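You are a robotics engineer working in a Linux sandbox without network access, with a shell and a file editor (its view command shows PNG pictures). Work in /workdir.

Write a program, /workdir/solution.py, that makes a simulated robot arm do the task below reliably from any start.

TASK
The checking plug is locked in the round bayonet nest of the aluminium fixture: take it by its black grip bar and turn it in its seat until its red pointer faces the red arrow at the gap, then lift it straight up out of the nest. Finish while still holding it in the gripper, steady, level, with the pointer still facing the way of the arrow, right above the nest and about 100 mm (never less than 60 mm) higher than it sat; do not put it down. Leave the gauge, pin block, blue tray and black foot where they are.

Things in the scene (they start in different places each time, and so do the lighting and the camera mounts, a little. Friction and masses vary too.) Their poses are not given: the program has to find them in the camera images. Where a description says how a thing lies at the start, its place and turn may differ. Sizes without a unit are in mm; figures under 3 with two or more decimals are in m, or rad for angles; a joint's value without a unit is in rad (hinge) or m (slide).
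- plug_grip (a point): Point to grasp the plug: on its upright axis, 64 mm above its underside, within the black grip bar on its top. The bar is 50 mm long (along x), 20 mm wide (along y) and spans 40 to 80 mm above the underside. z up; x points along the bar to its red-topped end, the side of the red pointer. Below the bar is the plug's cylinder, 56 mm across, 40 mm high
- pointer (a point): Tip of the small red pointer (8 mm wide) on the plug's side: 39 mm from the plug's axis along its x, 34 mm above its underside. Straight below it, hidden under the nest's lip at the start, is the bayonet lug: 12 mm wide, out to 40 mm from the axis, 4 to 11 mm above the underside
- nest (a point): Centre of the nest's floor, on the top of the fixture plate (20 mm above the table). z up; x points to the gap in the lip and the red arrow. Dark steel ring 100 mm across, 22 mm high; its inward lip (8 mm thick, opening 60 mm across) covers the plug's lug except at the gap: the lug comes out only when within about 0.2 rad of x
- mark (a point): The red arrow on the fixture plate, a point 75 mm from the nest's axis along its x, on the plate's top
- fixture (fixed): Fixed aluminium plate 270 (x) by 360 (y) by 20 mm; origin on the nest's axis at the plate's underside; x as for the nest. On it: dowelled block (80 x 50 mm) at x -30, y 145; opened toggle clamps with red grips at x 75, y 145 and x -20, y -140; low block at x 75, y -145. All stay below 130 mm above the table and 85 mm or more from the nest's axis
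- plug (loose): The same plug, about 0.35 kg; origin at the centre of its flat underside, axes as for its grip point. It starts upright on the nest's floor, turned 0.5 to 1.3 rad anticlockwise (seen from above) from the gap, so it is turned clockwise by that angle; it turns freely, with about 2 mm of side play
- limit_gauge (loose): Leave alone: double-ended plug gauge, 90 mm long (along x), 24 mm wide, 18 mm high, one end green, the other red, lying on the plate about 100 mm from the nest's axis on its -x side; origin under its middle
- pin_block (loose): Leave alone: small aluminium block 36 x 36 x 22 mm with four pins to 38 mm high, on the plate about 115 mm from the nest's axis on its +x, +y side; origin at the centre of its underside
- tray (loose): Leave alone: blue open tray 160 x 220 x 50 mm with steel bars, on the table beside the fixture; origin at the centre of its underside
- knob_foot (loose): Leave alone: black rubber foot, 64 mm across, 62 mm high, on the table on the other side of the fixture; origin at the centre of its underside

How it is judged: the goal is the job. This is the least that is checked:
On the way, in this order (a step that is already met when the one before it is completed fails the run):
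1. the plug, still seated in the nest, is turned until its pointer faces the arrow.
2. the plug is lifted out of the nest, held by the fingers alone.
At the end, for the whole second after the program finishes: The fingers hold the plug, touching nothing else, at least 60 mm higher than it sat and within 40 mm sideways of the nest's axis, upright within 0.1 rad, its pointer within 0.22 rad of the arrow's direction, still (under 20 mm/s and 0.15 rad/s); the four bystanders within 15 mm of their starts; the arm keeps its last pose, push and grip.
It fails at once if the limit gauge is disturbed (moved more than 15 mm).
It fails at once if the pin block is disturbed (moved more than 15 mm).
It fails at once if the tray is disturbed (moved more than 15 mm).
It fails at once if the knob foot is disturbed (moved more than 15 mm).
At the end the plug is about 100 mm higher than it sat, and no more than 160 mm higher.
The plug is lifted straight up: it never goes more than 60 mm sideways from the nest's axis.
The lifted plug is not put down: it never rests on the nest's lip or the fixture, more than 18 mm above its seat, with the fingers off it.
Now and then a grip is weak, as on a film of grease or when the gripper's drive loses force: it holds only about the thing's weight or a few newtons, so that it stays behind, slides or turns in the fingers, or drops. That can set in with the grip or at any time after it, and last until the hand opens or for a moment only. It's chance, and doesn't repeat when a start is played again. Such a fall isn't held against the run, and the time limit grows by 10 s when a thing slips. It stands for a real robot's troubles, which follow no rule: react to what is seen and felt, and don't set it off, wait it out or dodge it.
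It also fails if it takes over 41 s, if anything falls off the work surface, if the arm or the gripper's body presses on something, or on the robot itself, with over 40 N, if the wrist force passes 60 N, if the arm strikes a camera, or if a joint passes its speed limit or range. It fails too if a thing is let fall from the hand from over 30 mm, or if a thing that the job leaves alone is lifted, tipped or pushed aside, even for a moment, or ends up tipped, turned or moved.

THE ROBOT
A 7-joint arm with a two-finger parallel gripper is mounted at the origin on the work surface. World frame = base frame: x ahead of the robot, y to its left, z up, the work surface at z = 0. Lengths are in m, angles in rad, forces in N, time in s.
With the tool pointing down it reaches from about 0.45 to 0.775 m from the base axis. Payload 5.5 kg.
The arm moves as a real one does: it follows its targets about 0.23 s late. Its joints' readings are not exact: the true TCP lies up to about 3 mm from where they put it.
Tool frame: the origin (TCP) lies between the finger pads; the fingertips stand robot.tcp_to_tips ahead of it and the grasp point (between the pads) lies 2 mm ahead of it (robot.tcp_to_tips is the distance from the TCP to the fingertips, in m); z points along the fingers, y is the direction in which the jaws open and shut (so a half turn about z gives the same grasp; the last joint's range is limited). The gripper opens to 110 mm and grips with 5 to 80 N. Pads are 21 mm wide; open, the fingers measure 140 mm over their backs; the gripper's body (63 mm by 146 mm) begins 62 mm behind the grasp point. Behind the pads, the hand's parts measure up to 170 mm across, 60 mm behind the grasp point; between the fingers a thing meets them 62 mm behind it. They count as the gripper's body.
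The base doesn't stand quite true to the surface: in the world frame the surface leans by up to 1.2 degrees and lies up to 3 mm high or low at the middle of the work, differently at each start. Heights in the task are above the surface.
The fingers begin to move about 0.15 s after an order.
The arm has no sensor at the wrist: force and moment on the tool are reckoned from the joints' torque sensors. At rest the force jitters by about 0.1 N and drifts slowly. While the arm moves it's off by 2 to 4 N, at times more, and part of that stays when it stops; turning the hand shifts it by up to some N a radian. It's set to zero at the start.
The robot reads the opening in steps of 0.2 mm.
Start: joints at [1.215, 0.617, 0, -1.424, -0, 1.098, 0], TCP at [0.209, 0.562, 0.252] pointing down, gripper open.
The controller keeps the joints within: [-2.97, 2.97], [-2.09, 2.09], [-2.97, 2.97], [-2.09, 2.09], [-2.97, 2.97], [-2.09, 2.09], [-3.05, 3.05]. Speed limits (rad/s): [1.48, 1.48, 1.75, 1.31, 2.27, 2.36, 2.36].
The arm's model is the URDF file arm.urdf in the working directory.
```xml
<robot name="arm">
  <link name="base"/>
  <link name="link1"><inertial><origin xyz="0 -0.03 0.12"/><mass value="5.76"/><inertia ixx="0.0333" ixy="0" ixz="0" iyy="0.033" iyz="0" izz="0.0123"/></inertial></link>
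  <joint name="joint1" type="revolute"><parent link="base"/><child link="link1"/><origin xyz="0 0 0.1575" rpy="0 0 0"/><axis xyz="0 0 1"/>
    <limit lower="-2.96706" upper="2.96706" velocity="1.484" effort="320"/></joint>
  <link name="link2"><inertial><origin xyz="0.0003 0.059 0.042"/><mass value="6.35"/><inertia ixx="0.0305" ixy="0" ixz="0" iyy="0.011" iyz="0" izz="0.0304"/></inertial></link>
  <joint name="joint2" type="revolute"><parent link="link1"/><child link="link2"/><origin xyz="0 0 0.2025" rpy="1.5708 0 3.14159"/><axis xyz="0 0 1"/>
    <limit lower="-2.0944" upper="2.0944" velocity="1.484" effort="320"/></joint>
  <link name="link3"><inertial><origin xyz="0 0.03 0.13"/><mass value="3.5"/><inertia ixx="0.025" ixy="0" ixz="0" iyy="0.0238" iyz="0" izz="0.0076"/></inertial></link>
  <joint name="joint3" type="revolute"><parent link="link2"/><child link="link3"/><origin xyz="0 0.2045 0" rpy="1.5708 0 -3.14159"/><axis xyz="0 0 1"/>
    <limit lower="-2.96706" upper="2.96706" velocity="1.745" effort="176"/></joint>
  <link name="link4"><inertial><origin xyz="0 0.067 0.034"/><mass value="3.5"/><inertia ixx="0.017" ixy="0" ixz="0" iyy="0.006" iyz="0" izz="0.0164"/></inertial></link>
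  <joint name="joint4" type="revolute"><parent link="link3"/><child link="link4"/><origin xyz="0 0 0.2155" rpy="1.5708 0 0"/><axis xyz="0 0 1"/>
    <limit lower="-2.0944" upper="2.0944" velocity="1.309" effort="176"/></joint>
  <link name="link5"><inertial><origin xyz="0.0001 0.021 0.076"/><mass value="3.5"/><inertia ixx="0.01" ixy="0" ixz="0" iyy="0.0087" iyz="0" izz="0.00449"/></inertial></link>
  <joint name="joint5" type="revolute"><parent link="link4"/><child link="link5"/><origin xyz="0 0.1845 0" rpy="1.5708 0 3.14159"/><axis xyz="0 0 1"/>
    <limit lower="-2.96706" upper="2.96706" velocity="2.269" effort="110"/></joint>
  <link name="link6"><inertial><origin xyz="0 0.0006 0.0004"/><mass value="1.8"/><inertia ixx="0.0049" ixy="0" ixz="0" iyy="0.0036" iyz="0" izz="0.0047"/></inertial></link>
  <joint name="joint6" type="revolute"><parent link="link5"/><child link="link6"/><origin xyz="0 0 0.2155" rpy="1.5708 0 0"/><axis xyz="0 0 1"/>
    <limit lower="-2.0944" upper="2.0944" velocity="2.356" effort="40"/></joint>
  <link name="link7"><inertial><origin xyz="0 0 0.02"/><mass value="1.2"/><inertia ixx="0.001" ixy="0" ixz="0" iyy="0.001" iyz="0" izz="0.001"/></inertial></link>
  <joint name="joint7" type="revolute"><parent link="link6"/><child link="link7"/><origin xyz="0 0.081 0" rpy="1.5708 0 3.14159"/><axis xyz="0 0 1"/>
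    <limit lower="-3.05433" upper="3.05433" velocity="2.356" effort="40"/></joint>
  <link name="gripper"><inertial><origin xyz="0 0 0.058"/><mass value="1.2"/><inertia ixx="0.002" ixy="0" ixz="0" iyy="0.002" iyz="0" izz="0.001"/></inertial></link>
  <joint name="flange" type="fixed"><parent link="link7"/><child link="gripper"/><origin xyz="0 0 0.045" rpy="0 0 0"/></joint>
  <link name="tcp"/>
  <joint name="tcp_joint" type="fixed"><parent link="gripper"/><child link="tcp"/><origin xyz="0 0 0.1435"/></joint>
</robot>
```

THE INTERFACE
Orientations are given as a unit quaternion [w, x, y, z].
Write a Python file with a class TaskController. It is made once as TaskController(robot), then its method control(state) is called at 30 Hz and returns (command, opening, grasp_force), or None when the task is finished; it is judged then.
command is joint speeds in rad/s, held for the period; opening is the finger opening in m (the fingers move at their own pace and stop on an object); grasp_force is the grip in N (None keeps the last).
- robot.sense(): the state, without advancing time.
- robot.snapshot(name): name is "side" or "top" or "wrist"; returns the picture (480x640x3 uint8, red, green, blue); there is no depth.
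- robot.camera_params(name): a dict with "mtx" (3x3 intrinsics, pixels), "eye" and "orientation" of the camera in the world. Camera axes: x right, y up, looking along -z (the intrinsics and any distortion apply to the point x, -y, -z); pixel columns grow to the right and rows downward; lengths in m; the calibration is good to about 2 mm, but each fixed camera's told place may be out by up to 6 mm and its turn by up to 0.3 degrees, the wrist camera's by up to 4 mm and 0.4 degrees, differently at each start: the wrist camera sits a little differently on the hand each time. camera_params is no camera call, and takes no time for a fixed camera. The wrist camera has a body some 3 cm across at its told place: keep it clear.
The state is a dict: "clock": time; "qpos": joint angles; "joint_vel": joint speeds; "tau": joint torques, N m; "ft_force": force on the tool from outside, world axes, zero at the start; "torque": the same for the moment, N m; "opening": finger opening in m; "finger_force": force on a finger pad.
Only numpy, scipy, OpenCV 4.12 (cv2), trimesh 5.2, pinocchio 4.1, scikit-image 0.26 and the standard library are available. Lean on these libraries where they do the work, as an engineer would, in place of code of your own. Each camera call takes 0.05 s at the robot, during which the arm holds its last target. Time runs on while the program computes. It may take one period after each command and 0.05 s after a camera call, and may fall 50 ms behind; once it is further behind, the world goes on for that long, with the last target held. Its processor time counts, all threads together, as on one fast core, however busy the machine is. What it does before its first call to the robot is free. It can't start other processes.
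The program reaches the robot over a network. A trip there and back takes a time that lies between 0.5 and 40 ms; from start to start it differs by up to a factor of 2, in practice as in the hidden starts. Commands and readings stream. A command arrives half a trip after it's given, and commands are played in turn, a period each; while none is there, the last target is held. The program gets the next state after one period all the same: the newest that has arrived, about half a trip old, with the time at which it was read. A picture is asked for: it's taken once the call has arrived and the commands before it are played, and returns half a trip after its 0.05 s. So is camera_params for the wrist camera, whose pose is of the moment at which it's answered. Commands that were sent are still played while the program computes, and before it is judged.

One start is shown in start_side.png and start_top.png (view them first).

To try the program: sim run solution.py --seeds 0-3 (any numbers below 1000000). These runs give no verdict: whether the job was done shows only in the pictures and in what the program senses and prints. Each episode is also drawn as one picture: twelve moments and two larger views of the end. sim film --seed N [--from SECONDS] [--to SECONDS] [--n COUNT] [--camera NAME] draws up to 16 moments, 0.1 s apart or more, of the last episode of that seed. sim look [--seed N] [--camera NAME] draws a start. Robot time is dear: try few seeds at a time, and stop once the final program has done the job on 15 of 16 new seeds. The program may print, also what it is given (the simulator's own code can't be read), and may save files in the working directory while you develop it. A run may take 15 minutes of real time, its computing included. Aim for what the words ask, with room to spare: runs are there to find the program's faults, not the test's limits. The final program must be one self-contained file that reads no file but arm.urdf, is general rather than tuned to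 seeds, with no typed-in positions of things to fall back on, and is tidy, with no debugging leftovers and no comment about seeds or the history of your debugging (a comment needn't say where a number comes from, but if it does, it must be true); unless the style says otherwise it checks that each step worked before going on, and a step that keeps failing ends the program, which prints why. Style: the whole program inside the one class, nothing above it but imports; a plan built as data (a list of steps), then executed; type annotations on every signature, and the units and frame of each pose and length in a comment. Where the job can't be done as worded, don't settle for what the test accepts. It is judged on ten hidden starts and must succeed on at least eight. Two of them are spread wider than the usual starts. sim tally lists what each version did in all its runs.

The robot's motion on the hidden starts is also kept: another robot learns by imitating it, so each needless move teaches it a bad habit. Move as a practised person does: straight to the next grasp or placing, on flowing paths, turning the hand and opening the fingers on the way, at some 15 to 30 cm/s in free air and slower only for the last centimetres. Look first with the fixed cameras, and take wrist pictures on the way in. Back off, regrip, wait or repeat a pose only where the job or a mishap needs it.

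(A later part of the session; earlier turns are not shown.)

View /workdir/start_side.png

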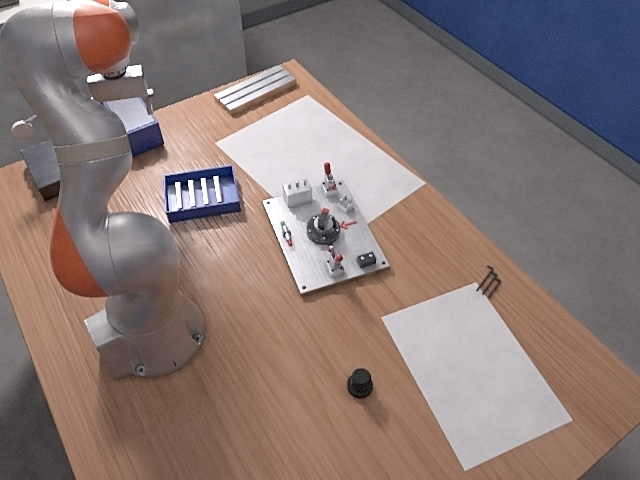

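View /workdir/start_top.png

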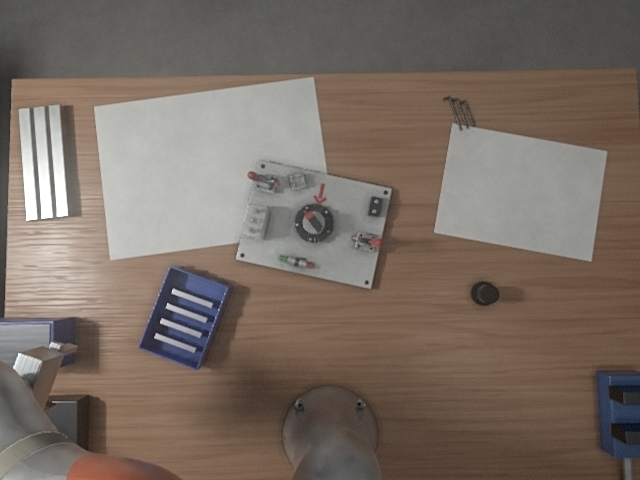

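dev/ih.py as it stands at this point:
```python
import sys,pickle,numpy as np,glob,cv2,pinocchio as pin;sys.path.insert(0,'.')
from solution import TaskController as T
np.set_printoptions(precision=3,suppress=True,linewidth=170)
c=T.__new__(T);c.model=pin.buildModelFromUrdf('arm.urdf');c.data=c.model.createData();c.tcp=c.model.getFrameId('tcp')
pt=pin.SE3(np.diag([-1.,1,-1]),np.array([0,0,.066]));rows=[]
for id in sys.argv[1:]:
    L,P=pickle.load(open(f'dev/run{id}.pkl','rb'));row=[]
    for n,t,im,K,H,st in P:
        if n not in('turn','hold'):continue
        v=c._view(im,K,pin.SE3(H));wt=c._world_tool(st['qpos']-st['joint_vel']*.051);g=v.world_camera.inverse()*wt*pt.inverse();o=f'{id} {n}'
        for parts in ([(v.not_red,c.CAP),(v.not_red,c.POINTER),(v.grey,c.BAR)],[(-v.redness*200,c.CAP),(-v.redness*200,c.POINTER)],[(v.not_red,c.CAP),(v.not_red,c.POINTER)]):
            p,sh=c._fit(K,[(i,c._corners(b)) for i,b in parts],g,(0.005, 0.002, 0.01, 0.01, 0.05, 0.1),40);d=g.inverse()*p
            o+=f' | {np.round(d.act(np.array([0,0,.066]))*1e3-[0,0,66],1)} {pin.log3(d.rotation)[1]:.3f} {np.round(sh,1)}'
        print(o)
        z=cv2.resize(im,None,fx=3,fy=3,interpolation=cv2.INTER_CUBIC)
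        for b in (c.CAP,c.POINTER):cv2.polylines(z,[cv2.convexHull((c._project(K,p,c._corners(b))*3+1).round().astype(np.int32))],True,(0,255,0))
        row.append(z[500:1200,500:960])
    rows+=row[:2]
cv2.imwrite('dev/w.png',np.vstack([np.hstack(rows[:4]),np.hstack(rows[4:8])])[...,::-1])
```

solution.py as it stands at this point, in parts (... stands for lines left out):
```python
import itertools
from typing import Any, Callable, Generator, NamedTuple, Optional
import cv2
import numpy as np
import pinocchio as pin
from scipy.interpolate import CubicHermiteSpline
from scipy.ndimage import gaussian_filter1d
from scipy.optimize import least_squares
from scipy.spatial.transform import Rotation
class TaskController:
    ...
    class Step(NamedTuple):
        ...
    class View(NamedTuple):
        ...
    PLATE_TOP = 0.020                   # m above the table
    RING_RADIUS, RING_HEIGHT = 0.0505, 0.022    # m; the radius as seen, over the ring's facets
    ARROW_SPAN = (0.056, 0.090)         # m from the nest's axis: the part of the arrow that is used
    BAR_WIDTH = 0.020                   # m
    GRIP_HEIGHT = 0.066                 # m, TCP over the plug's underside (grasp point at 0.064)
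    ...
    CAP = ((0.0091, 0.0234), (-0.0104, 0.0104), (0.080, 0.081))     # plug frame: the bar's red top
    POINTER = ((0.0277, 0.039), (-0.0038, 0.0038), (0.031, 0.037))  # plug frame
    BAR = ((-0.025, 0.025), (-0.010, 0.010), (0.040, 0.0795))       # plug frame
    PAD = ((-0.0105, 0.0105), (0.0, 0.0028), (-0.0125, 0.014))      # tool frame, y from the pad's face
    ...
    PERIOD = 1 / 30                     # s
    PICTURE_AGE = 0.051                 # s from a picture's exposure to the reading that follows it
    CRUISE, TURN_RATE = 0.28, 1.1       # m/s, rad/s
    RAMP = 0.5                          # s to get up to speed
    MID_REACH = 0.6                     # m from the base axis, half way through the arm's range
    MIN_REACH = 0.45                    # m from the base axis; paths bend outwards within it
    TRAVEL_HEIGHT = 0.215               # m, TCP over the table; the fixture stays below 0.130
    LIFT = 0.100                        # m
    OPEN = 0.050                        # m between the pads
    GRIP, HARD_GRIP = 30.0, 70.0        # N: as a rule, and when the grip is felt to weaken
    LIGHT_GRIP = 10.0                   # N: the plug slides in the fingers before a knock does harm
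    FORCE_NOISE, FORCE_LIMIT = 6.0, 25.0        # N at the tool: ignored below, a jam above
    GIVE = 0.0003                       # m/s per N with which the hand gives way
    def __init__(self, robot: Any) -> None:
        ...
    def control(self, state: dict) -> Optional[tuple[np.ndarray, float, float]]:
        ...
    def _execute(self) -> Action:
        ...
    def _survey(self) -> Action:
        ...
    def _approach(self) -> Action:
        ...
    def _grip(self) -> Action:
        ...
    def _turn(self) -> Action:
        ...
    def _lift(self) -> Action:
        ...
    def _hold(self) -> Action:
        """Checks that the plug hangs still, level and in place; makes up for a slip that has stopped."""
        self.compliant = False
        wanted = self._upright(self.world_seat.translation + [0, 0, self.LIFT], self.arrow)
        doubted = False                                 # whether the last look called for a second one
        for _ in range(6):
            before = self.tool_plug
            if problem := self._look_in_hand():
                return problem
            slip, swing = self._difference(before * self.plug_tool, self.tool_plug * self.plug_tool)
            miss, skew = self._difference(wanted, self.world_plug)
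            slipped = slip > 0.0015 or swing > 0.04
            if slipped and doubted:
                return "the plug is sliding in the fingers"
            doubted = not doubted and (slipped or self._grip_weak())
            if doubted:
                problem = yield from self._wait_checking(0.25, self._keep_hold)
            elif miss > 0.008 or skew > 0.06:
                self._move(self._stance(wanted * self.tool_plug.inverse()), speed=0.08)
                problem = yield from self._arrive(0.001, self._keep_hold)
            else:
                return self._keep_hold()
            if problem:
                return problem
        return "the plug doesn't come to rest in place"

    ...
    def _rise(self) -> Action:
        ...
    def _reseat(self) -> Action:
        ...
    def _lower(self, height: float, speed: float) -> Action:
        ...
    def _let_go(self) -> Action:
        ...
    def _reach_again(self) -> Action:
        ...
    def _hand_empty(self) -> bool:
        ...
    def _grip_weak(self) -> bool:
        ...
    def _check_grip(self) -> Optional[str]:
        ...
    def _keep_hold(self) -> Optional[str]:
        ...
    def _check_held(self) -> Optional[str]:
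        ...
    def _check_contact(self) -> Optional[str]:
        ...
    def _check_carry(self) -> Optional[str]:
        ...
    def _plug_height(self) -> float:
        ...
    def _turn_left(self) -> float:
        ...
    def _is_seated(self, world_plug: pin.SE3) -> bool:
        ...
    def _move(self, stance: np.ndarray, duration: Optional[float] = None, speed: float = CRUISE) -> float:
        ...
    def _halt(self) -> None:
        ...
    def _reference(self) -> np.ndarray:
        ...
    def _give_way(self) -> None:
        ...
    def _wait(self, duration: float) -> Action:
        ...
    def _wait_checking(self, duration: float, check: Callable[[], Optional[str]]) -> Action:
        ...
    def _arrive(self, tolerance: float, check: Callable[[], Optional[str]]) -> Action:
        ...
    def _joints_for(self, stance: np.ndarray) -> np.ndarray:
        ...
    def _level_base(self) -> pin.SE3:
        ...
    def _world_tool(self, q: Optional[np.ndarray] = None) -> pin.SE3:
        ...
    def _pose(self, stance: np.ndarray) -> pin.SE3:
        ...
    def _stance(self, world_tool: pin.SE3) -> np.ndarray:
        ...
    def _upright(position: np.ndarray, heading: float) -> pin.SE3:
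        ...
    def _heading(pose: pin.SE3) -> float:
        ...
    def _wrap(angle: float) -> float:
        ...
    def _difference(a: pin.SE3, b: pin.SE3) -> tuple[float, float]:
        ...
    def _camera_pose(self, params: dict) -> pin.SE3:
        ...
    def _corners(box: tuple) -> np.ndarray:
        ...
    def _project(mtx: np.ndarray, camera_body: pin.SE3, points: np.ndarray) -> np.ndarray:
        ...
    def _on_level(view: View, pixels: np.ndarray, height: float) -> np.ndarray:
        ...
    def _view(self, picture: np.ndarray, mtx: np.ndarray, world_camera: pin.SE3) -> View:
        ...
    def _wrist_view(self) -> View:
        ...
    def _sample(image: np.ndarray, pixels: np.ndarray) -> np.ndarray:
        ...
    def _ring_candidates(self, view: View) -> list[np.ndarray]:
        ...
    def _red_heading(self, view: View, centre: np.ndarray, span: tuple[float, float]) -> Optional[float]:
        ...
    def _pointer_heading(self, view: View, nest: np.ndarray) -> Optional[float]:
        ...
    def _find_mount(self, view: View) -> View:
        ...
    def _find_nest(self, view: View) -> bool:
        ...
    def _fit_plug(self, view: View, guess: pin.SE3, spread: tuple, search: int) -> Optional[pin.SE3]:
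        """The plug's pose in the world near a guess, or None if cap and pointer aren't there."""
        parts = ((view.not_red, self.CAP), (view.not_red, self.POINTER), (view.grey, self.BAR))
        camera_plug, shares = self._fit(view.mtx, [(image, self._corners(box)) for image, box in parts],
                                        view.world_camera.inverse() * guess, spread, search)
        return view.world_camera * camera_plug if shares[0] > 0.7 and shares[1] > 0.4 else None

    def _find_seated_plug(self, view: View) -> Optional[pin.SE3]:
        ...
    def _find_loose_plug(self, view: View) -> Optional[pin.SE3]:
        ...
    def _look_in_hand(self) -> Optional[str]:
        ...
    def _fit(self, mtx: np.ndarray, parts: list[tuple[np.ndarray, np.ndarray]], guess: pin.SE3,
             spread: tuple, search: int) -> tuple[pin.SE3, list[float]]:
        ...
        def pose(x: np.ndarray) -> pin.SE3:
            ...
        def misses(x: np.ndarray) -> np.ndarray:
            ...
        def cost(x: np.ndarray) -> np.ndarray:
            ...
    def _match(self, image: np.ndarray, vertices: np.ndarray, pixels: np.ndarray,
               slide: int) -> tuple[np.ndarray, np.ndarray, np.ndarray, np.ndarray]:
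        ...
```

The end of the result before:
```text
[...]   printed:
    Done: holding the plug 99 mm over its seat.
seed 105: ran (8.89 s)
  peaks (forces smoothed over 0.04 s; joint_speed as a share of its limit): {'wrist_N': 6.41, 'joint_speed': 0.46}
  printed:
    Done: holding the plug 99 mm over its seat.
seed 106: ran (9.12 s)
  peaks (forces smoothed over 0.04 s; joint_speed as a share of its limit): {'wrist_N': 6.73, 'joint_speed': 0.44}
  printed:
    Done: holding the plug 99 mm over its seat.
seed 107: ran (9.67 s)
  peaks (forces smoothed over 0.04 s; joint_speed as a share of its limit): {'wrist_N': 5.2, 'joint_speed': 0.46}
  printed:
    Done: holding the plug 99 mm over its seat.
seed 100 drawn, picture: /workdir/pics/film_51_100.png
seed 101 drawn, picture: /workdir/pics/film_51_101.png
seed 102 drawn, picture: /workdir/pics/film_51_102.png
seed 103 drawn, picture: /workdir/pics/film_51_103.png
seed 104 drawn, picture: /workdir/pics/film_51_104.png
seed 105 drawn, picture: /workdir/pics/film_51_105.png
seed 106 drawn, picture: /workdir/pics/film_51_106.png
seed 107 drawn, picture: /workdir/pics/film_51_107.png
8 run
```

```bash
cd /workdir; sim run solution.py --seeds 108-115 | grep -v drawn; sim film --seed 100 --from 7 --to 15 --n 16 --camera wrist; python3 - <<'E'
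import cv2,glob,numpy as np
I=[]
for s in range(100,116):
    im=cv2.imread(sorted(glob.glob(f'pics/film_*_{s}.png'))[-1])[675:1125,:600];im=cv2.resize(im,(480,360));cv2.putText(im,str(s),(400,30),0,.9,(0,255,255),2);I.append(im)
cv2.imwrite('dev/w.png',np.vstack([np.hstack(I[i:i+4]) for i in range(0,16,4)]))
E
```

View /workdir/dev/w.png

View /workdir/pics/part_3_100.png

```text
seed 108: ran (9.8 s)
  peaks (forces smoothed over 0.04 s; joint_speed as a share of its limit): {'wrist_N': 7.29, 'joint_speed': 0.46}
  printed:
    Done: holding the plug 98 mm over its seat.
seed 109: ran (8.97 s)
  peaks (forces smoothed over 0.04 s; joint_speed as a share of its limit): {'wrist_N': 7.5, 'joint_speed': 0.46}
  printed:
    Done: holding the plug 99 mm over its seat.
seed 110: ran (9.76 s)
  peaks (forces smoothed over 0.04 s; joint_speed as a share of its limit): {'wrist_N': 6.81, 'joint_speed': 0.46}
  printed:
    Done: holding the plug 99 mm over its seat.
seed 111: ran (10.2 s)
  peaks (forces smoothed over 0.04 s; joint_speed as a share of its limit): {'wrist_N': 6.17, 'joint_speed': 0.46}
  printed:
    Done: holding the plug 99 mm over its seat.
seed 112: ran (8.88 s)
  peaks (forces smoothed over 0.04 s; joint_speed as a share of its limit): {'wrist_N': 6.61, 'joint_speed': 0.44}
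  printed:
    Done: holding the plug 99 mm over its seat.
seed 113: ran (8.93 s)
  peaks (forces smoothed over 0.04 s; joint_speed as a share of its limit): {'wrist_N': 6.23, 'joint_speed': 0.43}
  printed:
    Done: holding the plug 99 mm over its seat.
seed 114: ran (9.63 s)
  peaks (forces smoothed over 0.04 s; joint_speed as a share of its limit): {'wrist_N': 5.22, 'joint_speed': 0.46}
  printed:
    Done: holding the plug 99 mm over its seat.
seed 115: ran (9.54 s)
  peaks (forces smoothed over 0.04 s; joint_speed as a share of its limit): {'wrist_N': 3.09, 'joint_speed': 0.45}
  printed:
    Done: holding the plug 99 mm over its seat.
8 run
picture: /workdir/pics/part_3_100.png
```

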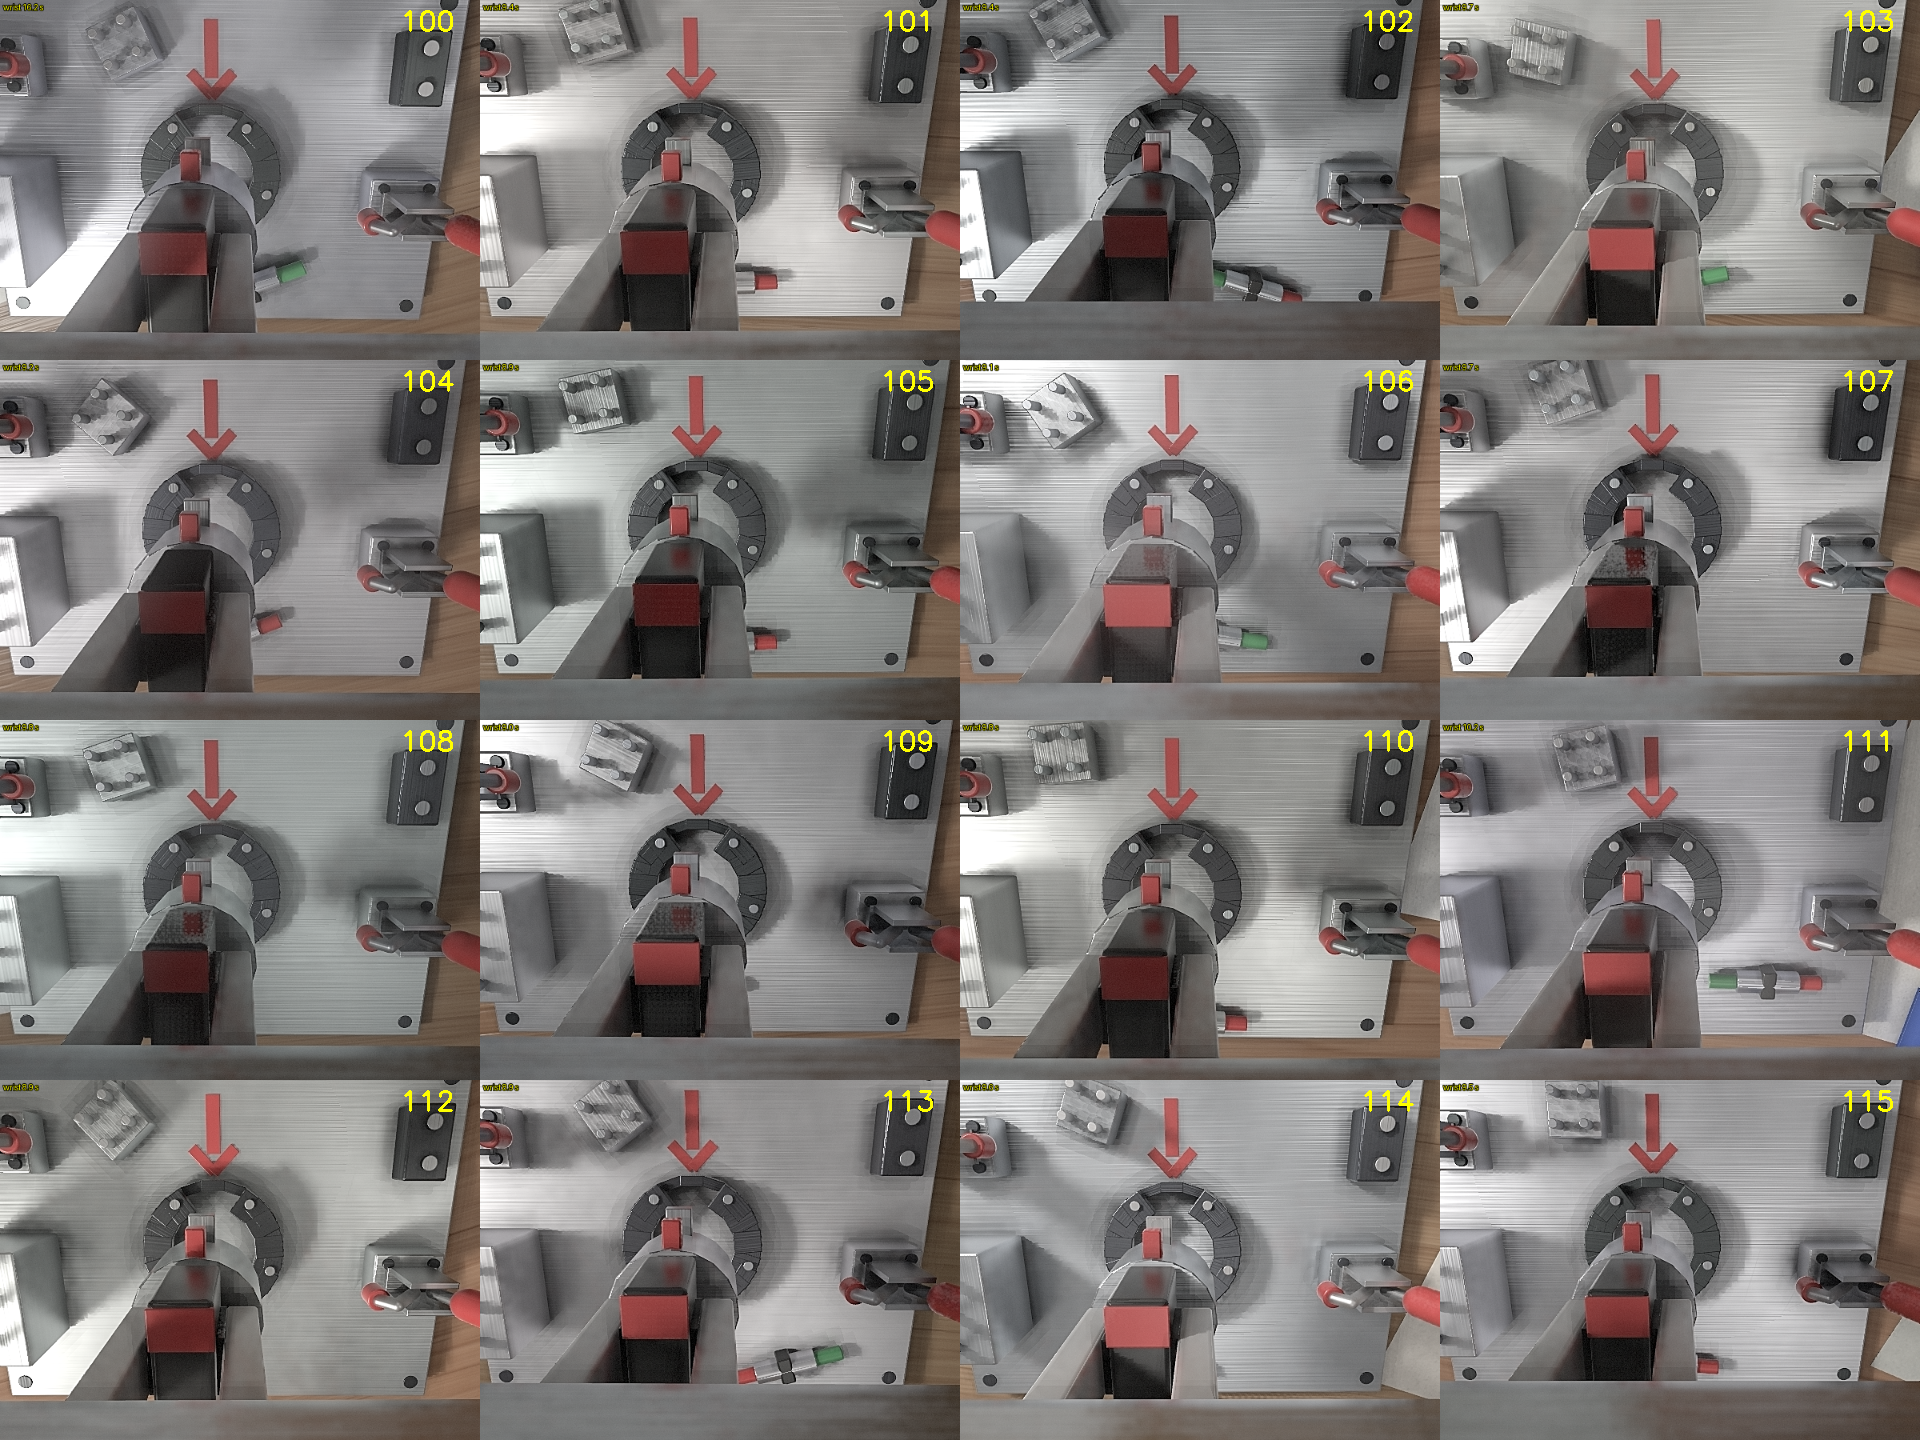

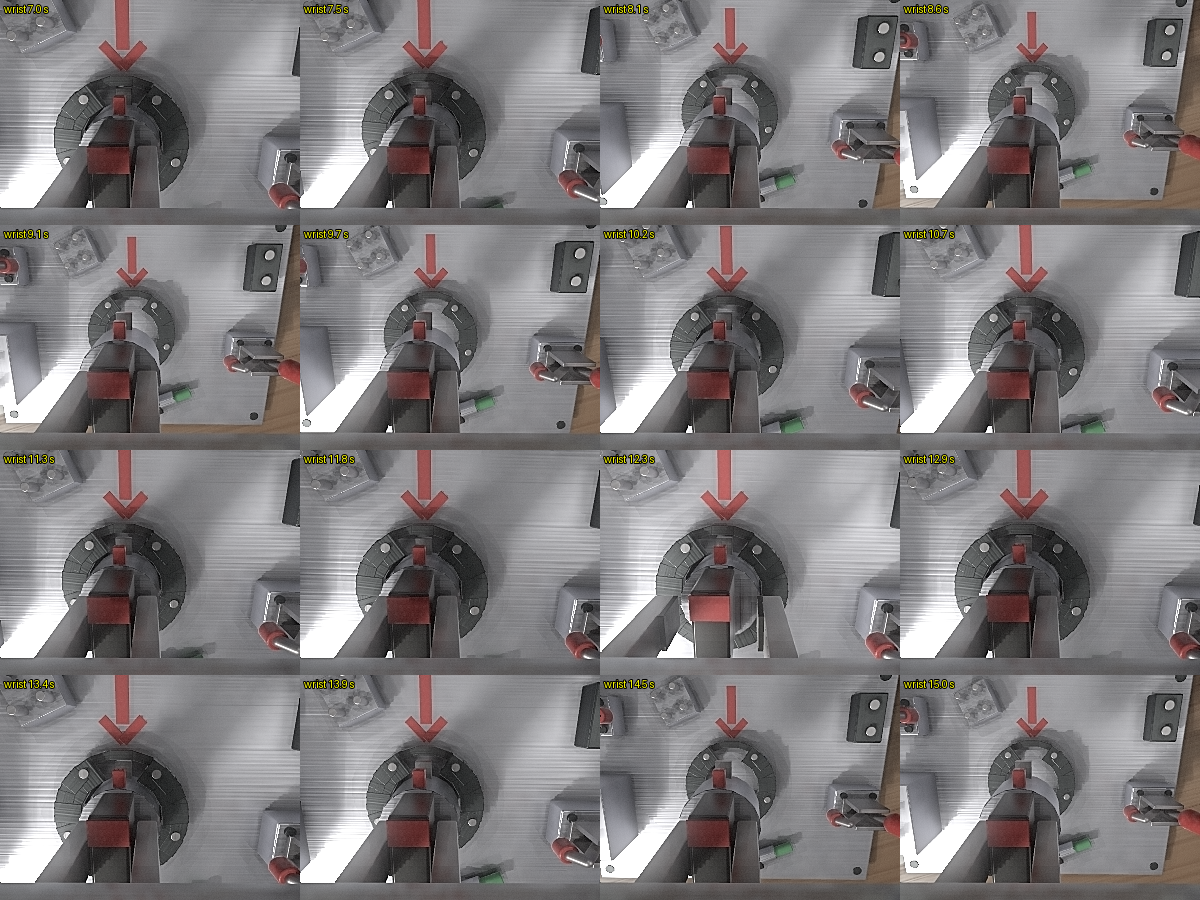

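```bash
cd /workdir; cat solution.py dev/wrap.py > trial.py; sim run trial.py --seeds 100 | tee dev/o.txt; id=$(grep -oP 'id \K\d+' dev/o.txt|head -1); python3 dev/ih.py $id $id $id $id | head -6
```

View /workdir/dev/w.png

```text
seed 100: ran (16.27 s)
  peaks (forces smoothed over 0.04 s; joint_speed as a share of its limit): {'wrist_N': 6.23, 'joint_speed': 0.46}
  printed:
      6.8 turn inhand None [-0.554  0.314  1.039] [-0.003 -0.004 -0.004] world [-0.133  0.403  1.216] left -0.010
      8.6 hold inhand None [-0.732 -0.375 -0.792] [-0.007 -0.012  0.016] world [-0.912 -0.117 98.129] left -0.016
      8.9 hold inhand None [-0.473  0.192  0.608] [-0.004 -0.008 -0.003] world [ -0.523   0.367 100.013] left 0.003
    8.9 s, hold: the plug is sliding in the fingers
      9.0 reseat inhand None [-0.394 -0.063  0.627] [-0.005 -0.009  0.004] world [ -0.551   0.124 100.043] left -0.004
      10.4 reseat inhand None [-0.857 -0.514 -0.796] [-0.008 -0.011  0.021] world [-0.926  0.131 27.343] left -0.026
      loose (array([-1.982,  3.317,  0.   ]), array([ 0.   ,  0.   , -0.332]))
      13.2 turn inhand None [0.354 0.436 1.213] [-0.001 -0.002  0.002] world [-0.112  1.494  1.368] left 0.001
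      15.0 hold inhand None [0.598 0.303 1.062] [-0.003 -0.006  0.004] world [  0.568   0.054 100.105] left -0.004
    Done: holding the plug 99 mm over its seat.
      id 429838 nest [ 0.569 -0.073  0.015] arrow -0.32 survey@0.0 approach@0.1 grip@4.5 turn@4.9 lift@6.8 hold@8.5 reseat@8.9 let go@11.6 reach again@11.9 grip@12.4 turn@12.7 lift@13.2 hold@14.9
       [0.91 0.9 ]28ms [0.88]28ms [1.  1.  0.5]32ms [1.   0.91 0.27]56ms [0.81 0.78 0.23]52ms [1.   0.78 0.14]52ms [0.97 0.81 0.14]68ms [0.79 0.91 0.32]39ms [1.   0.84 0.28]48ms
       F {'survey': 0.1, 'approach': 4.6, 'grip': 4.9, 'turn': 6.9, 'lift': 9.7, 'hold': 8.4, 'reseat': 8.4, 'let go': 6.7, 'reach again': 1.0}
seed 100 drawn, picture: /workdir/pics/film_60_100.png
1 run
429838 turn | [-1.7  0.3  0.8] -0.015 [1.  0.9 0.3] | [-0.6 -0.3  3.9] 0.001 [0.9 0.8] | [-1.6  0.3  1. ] -0.014 [1. 1.]
429838 hold | [-3.4 -0.5 -1.2] -0.023 [0.8 0.8 0.2] | [-1.9 -0.5  3.2] 0.009 [0.9 0.8] | [-2.7 -0.   0.6] -0.015 [1.  0.8]
429838 hold | [-2.8  0.   0.5] -0.017 [1.  0.8 0.2] | [-2.  -0.3  3.3] 0.009 [1.  0.8] | [-2.8  0.2  0.6] -0.014 [1.  0.8]
429838 turn | [-0.8  0.4  0.9] -0.011 [1.  0.9 0.2] | [-0.1 -0.2  3.2] 0.005 [0.8 1. ] | [-0.8  0.4  0.9] -0.008 [1.  0.9]
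429838 hold | [-2.3 -0.1 -0.9] -0.019 [0.8 0.9 0.2] | [-0.9 -0.3  3.3] 0.007 [0.9 0.9] | [-1.7  0.4  0.6] -0.013 [1.  0.8]
429838 turn | [-1.7  0.3  0.8] -0.015 [1.  0.9 0.3] | [-0.6 -0.3  3.9] 0.001 [0.9 0.8] | [-1.6  0.3  1. ] -0.014 [1. 1.]
```

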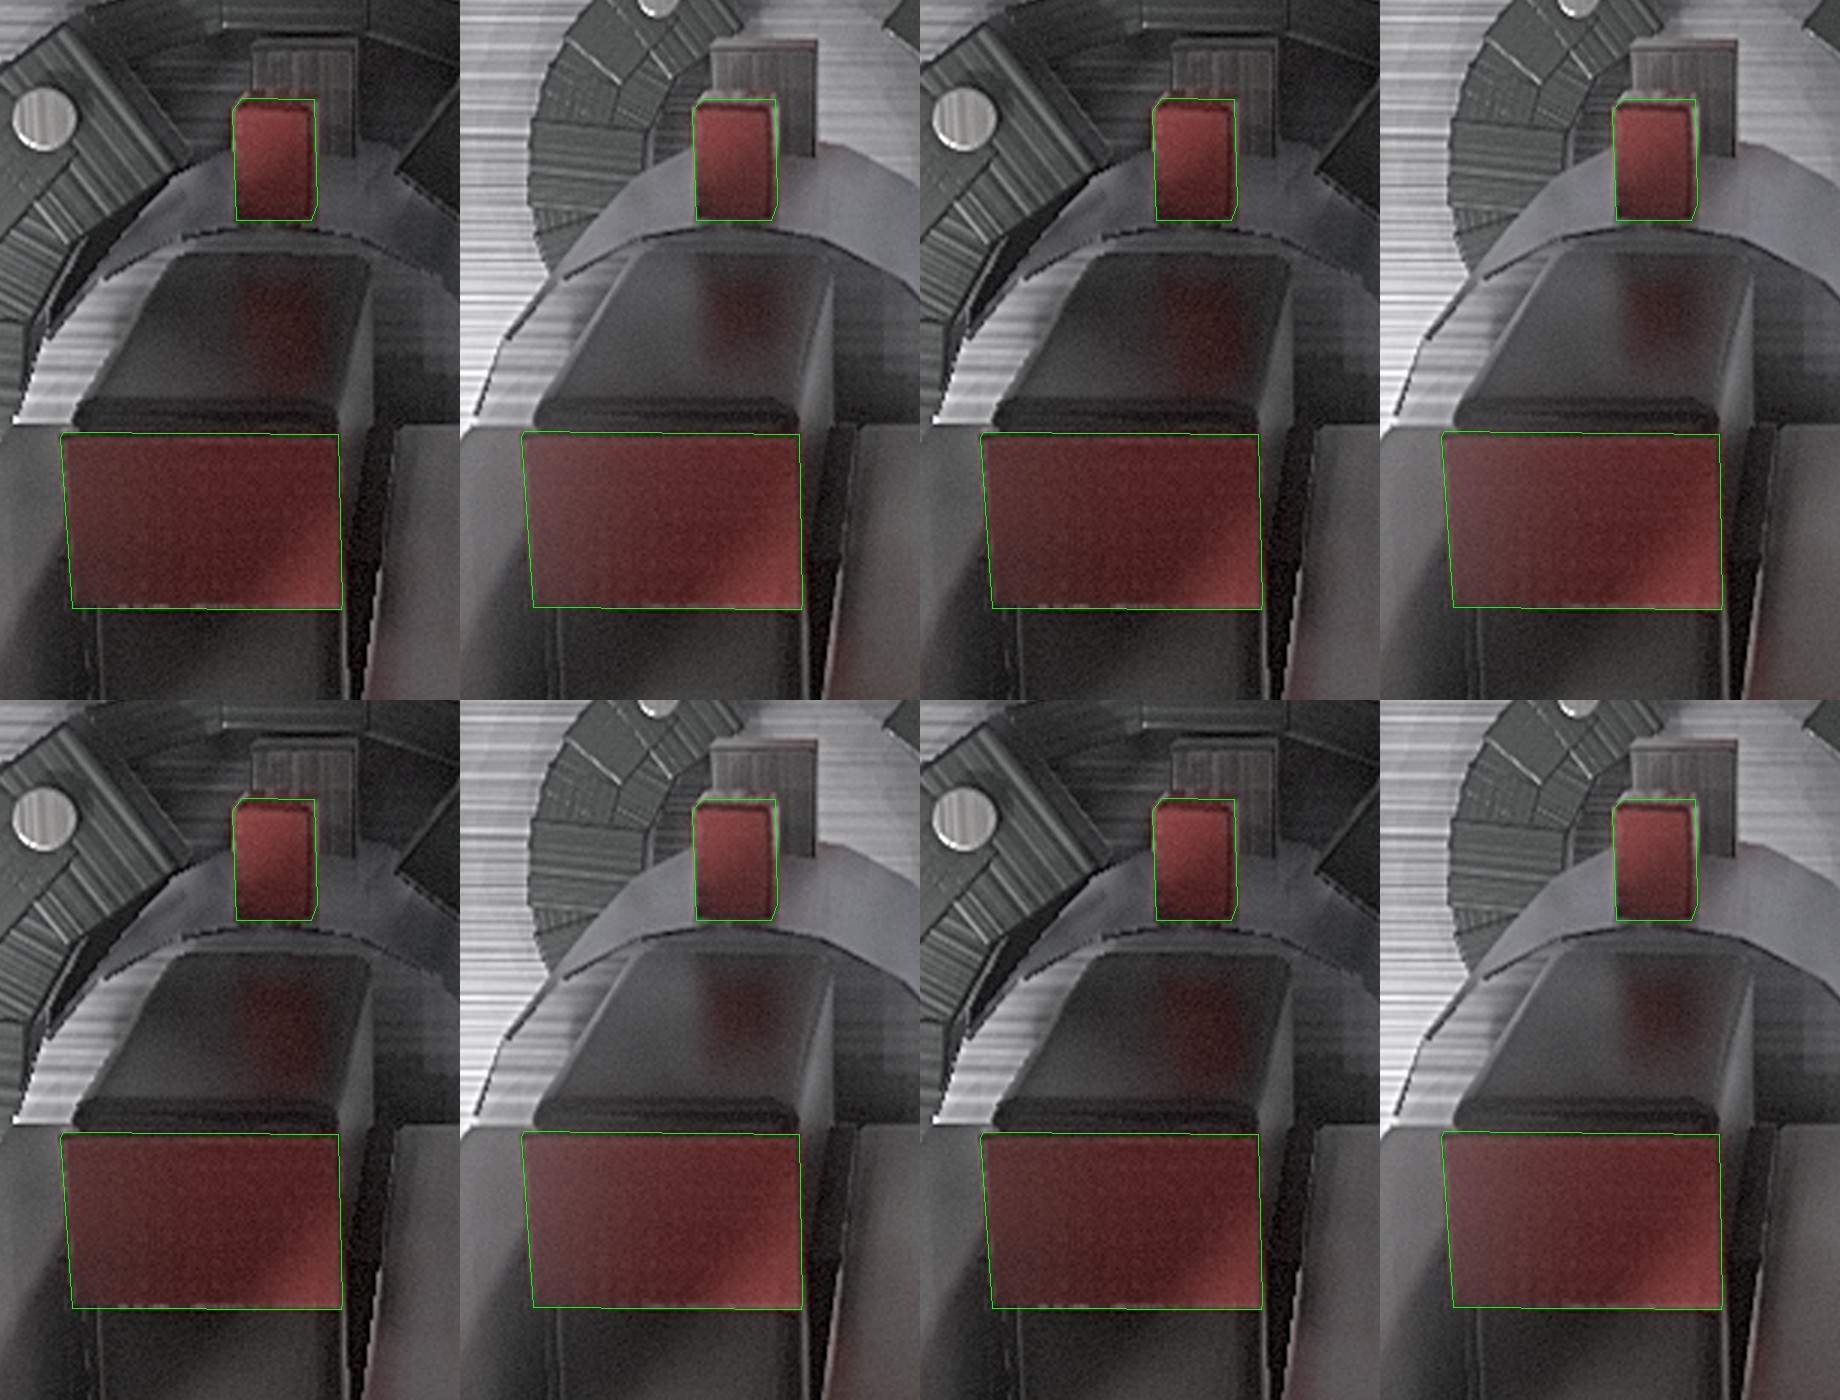

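```bash
cd /workdir; cat > dev/chk.py <<'E'
import sys,pickle,numpy as np,glob,pinocchio as pin;sys.path.insert(0,'.')
from solution import TaskController as T
np.set_printoptions(precision=2,suppress=True,linewidth=200)
S=pickle.load(open('dev/start0.pkl','rb'))
class R:
    def __init__(s,st):s.st=st
    def sense(s):return s.st
    def camera_params(s,n):return S[n][1]
for f in sorted(glob.glob('dev/run*.pkl')):
    L,P=pickle.load(open(f,'rb'));c=T(R(L[0][1]));V=lambda p:c._view(p[2],p[3],pin.SE3(p[4]))
    c._find_mount(V(P[0]));v=V(P[1]);c.nest=c._ring_candidates(v)[0];c.arrow=c._red_heading(v,c.nest,c.ARROW_SPAN);ok=c._find_nest(V(P[2]));o=f[7:13]
    for n in (3,2):
        def fp(view,guess,spread,search):
            parts=((view.not_red,c.CAP),(view.not_red,c.POINTER),(view.grey,c.BAR))[:n]
            p,sh=c._fit(view.mtx,[(i,c._corners(b)) for i,b in parts],view.world_camera.inverse()*guess,spread,search);M.append(sh[:2]);return view.world_camera*p
        M=[];c._fit_plug=fp;s=c._find_seated_plug(V(P[2]));o+=f' | {(s.translation-c.nest)[:2]*1e3} {c._heading(s):.3f}'
        c.tool_plug=c.plug_tool.inverse();sl=[]
        for p in P[3:]:
            if p[0] in('turn','hold','reseat'):
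                b=c.tool_plug;c._wrist_view=lambda:V(p);c._look_in_hand()
                if p[0]!='turn':sl.append(round(1e3*c._difference(b*c.plug_tool,c.tool_plug*c.plug_tool)[0],1))
        o+=f' slip {sl} min {np.min(M,0)}'
    print(o)
E
python3 dev/chk.py
```

```text
374710 | [-0.21  0.67] 0.969 slip [0.5] min [0.99 0.58] | [-0.39  0.52] 0.966 slip [0.5] min [0.99 0.58]
386633 | [-0.22  1.9 ] 0.267 slip [0.3, 0.1, 0.3] min [0.99 0.88] | [-0.14  1.76] 0.272 slip [0.1, 0.1, 0.3] min [1.   0.91]
389203 | [-1.89  0.2 ] 0.670 slip [0.8] min [1.   0.82] | [-1.87 -0.22] 0.680 slip [0.7] min [1.   0.79]
Traceback (most recent call last):
  File "/workdir/dev/chk.py", line 16, in <module>
    M=[];c._fit_plug=fp;s=c._find_seated_plug(V(P[2]));o+=f' | {(s.translation-c.nest)[:2]*1e3} {c._heading(s):.3f}'
                                                                 ^^^^^^^^^^^^^
AttributeError: 'NoneType' object has no attribute 'translation'
```

```bash
cd /workdir; sed -i 's/c.nest=c._ring_candidates(v)\[0\];/C=c._ring_candidates(v);k=[c._red_heading(v,n,c.ARROW_SPAN) is not None and c._pointer_heading(v,n) is not None for n in C];c.nest=C[k.index(True)];/; s/o=f\[7:13\]/o=f[7:13]+str(np.array(k)*1)+str(ok)/' dev/chk.py; python3 dev/chk.py
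```

```text
374710[1 0 0 0 0]True | [-0.21  0.67] 0.969 slip [0.5] min [0.99 0.58] | [-0.39  0.52] 0.966 slip [0.5] min [0.99 0.58]
386633[1 0 0 0 0]True | [-0.22  1.9 ] 0.267 slip [0.3, 0.1, 0.3] min [0.99 0.88] | [-0.14  1.76] 0.272 slip [0.1, 0.1, 0.3] min [1.   0.91]
389203[1 0 0 0 0]True | [-1.89  0.2 ] 0.670 slip [0.8] min [1.   0.82] | [-1.87 -0.22] 0.680 slip [0.7] min [1.   0.79]
389389[0 1 0 0 0]True | [0.81 0.27] 0.654 slip [0.4, 0.1] min [1.   0.94] | [1.06 0.  ] 0.666 slip [0.4, 0.0] min [1.   0.97]
392321[1 0 0 0 0]True | [ 0.14 -0.72] 0.460 slip [] min [1.   0.85] | [ 0.17 -0.67] 0.458 slip [] min [1.   0.85]
392784[1 0 0 0 0]True | [-1.08  0.57] 0.342 slip [0.4, 0.2] min [0.98 0.76] | [-1.04  0.23] 0.351 slip [0.5, 0.2] min [1.   0.82]
396401[1 0 0 0 0]True | [0.68 0.01] 0.267 slip [0.4] min [1.   0.94] | [ 0.74 -0.24] 0.275 slip [0.2] min [1.   0.94]
399740[1 0 0 0 0]True | [-0.32 -1.01] 0.400 slip [0.4] min [1.   0.94] | [-0.38 -1.33] 0.409 slip [0.3] min [1.   0.94]
404034[1 0 0 1 0]True | [-0.09 -0.4 ] 1.056 slip [27.5, 1.3, 0.1, 0.2, 3.5] min [0.5  0.69] | [ 0.22 -0.71] 1.069 slip [27.5, 0.3, 0.1, 0.2, 0.1] min [1.   0.91]
404970[1 0 0 0 0]True | [ 0.93 -0.02] 0.358 slip [3.5, 0.2] min [1.   0.95] | [0.99 0.29] 0.348 slip [3.5, 0.1] min [1.   0.95]
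406964[1 0 0 0 0]True | [ 0.29 -0.24] 1.308 slip [0.3, 0.4, 0.4] min [0.98 0.91] | [ 0.2  -0.29] 1.305 slip [0.2, 0.2, 0.1] min [0.98 0.94]
407259[1 0 0 0 0]True | [1.67 0.12] 0.760 slip [0.1] min [0.98 0.75] | [ 1.68 -0.05] 0.763 slip [0.2] min [0.98 0.75]
408908[1 0 0 0 0]True | [-0.4   0.41] 0.623 slip [0.2, 0.2, 0.2] min [0.96 0.56] | [-0.34  0.27] 0.625 slip [0.2, 0.1, 0.2] min [0.96 0.59]
409119[1 0 0 0 0]True | [0.18 0.49] 1.308 slip [] min [1.   0.84] | [0.54 0.36] 1.320 slip [] min [1.   0.88]
409803[1 0 0 0 0]True | [-0.18  0.61] 1.106 slip [0.2] min [0.59 0.84] | [ 1.39 -0.15] 1.152 slip [0.2] min [1.   0.97]
416370[1 0 0 0 0]True | [1.27 1.23] 1.437 slip [0.1] min [1.   0.88] | [1.32 1.2 ] 1.438 slip [0.1] min [1.   0.94]
421919[1 0 0 0 0]True | [-0.16  0.62] 0.893 slip [0.1, 0.5] min [1.   0.97] | [-0.21  0.59] 0.892 slip [0.1, 0.5] min [1.   0.91]
429838[1 0 0 0 0]True | [1.17 0.17] 0.915 slip [2.0, 1.6, 0.2, 0.2, 0.2] min [0.81 0.75] | [0.94 0.33] 0.903 slip [0.3, 0.0, 0.1, 0.1, 0.2] min [1.   0.78]
429853[1 0 0 0 0]True | [1.42 0.45] 1.010 slip [0.4] min [1.   0.91] | [1.28 0.58] 1.003 slip [0.2] min [1.   0.91]
438059[1 0 0 0 0]True | [-1.    1.17] 0.331 slip [] min [1. 1.] | [-0.96  1.06] 0.335 slip [] min [1. 1.]
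443007[1 0 0 0 0]True | [0.67 1.51] 0.297 slip [0.2] min [1.   0.97] | [0.72 1.37] 0.302 slip [0.2] min [1.   0.97]
443089[1 0 0 0 0]True | [ 1.46 -0.73] 0.938 slip [0.5] min [0.98 0.66] | [ 1.68 -0.93] 0.950 slip [0.4] min [0.98 0.72]
443986[1 0 0 0 0]True | [ 2.04 -0.08] 0.692 slip [0.5] min [0.98 0.91] | [ 2.2  -0.06] 0.695 slip [0.4] min [0.98 0.91]
```

```bash
cd /workdir; python3 - <<'E'
import re
s=open('solution.py').read()
def rep(a,b):
    global s
    assert s.count(a)==1,a
    s=s.replace(a,b)
s=re.sub(r"    BAR = .*\n","",s)
rep("""        parts = ((view.not_red, self.CAP), (view.not_red, self.POINTER), (view.grey, self.BAR))
        camera_plug, shares = self._fit(view.mtx, [(image, self._corners(box)) for image, box in parts],
                                        view.world_camera.inverse() * guess, spread, search)
""","""        parts = [(view.not_red, self._corners(box)) for box in (self.CAP, self.POINTER)]
        camera_plug, shares = self._fit(view.mtx, parts, view.world_camera.inverse() * guess, spread, search)
""")
rep("shares[1] > 0.4","shares[1] > 0.3")
rep("slip > 0.0015 or swing > 0.04","slip > 0.002 or swing > 0.05")
open('solution.py','w').write(s)
E
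python3 - <<'E'
import pickle,numpy as np,itertools
from solution import TaskController as T
S=pickle.load(open('dev/start0.pkl','rb'))
class R:
    def sense(s):return S['state']
    def camera_params(s,n):return S[n][1]
w=[]
for (x,y),h in itertools.product([(.46,0),(.45,-.25),(.45,.25),(.72,-.25),(.75,.15)],(-.4,2.2)):
    c=T(R());c.run=iter(int,1);sp=0;lim=9;err=0
    for st in ([x,y,.215,h,0,0],[x,y,.086,h,0,0],[x,y,.086,h-.9,0,0],[x,y,.186,h-.9,0,0]):
        c._move(np.array(st))
        while c.moves:
            v=c.control(c.state)[0];sp=max(sp,max(abs(v)/c.model.velocityLimit));lim=min(lim,min(c.model.upperPositionLimit-abs(c.q_target)))
        err=max(err,c._difference(c._pose(c.goal),c._world_tool(c.q_target))[0])
    print(x,y,h,round(sp,2),round(lim,2),round(err*1e3,2))
E
sim run solution.py --seeds 100 | grep -v drawn; sim run solution.py --seeds 200-207 | grep -v drawn
```

```text
0.46 0 -0.4 0.48 0.08 0.0
0.46 0 2.2 0.48 0.08 0.0
0.45 -0.25 -0.4 0.54 0.05 0.0
0.45 -0.25 2.2 0.54 0.05 0.0
0.45 0.25 -0.4 0.47 0.29 0.0
0.45 0.25 2.2 0.53 0.29 0.0
0.72 -0.25 -0.4 0.79 0.25 0.0
0.72 -0.25 2.2 0.79 0.25 0.0
0.75 0.15 -0.4 0.66 0.56 0.0
0.75 0.15 2.2 0.66 0.56 0.0
seed 100: ran (9.91 s)
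  peaks (forces smoothed over 0.04 s; joint_speed as a share of its limit): {'wrist_N': 5.0, 'joint_speed': 0.46}
  printed:
    Done: holding the plug 98 mm over its seat.
1 run
seed 200: ran (8.77 s)
  peaks (forces smoothed over 0.04 s; joint_speed as a share of its limit): {'wrist_N': 9.28, 'joint_speed': 0.45}
  printed:
    Done: holding the plug 99 mm over its seat.
seed 201: ran (9.82 s)
  peaks (forces smoothed over 0.04 s; joint_speed as a share of its limit): {'wrist_N': 5.37, 'joint_speed': 0.46}
  printed:
    Done: holding the plug 98 mm over its seat.
seed 202: ran (9.93 s)
  peaks (forces smoothed over 0.04 s; joint_speed as a share of its limit): {'wrist_N': 5.82, 'joint_speed': 0.46}
  printed:
    Done: holding the plug 99 mm over its seat.
seed 203: ran (9.32 s)
  peaks (forces smoothed over 0.04 s; joint_speed as a share of its limit): {'wrist_N': 5.53, 'joint_speed': 0.46}
  printed:
    Done: holding the plug 99 mm over its seat.
seed 204: ran (11.96 s)
  peaks (forces smoothed over 0.04 s; joint_speed as a share of its limit): {'wrist_N': 6.35, 'joint_speed': 0.45}
  printed:
    6.7 s, lift: the fingers hold nothing
    Done: holding the plug 99 mm over its seat.
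seed 205: ran (9.59 s)
  peaks (forces smoothed over 0.04 s; joint_speed as a share of its limit): {'wrist_N': 5.46, 'joint_speed': 0.43}
  printed:
    Done: holding the plug 98 mm over its seat.
seed 206: ran (9.94 s)
  peaks (forces smoothed over 0.04 s; joint_speed as a share of its limit): {'wrist_N': 5.6, 'joint_speed': 0.46}
  printed:
    Done: holding the plug 98 mm over its seat.
seed 207: ran (9.07 s)
  peaks (forces smoothed over 0.04 s; joint_speed as a share of its limit): {'wrist_N': 5.82, 'joint_speed': 0.45}
  printed:
    Done: holding the plug 99 mm over its seat.
8 run
```

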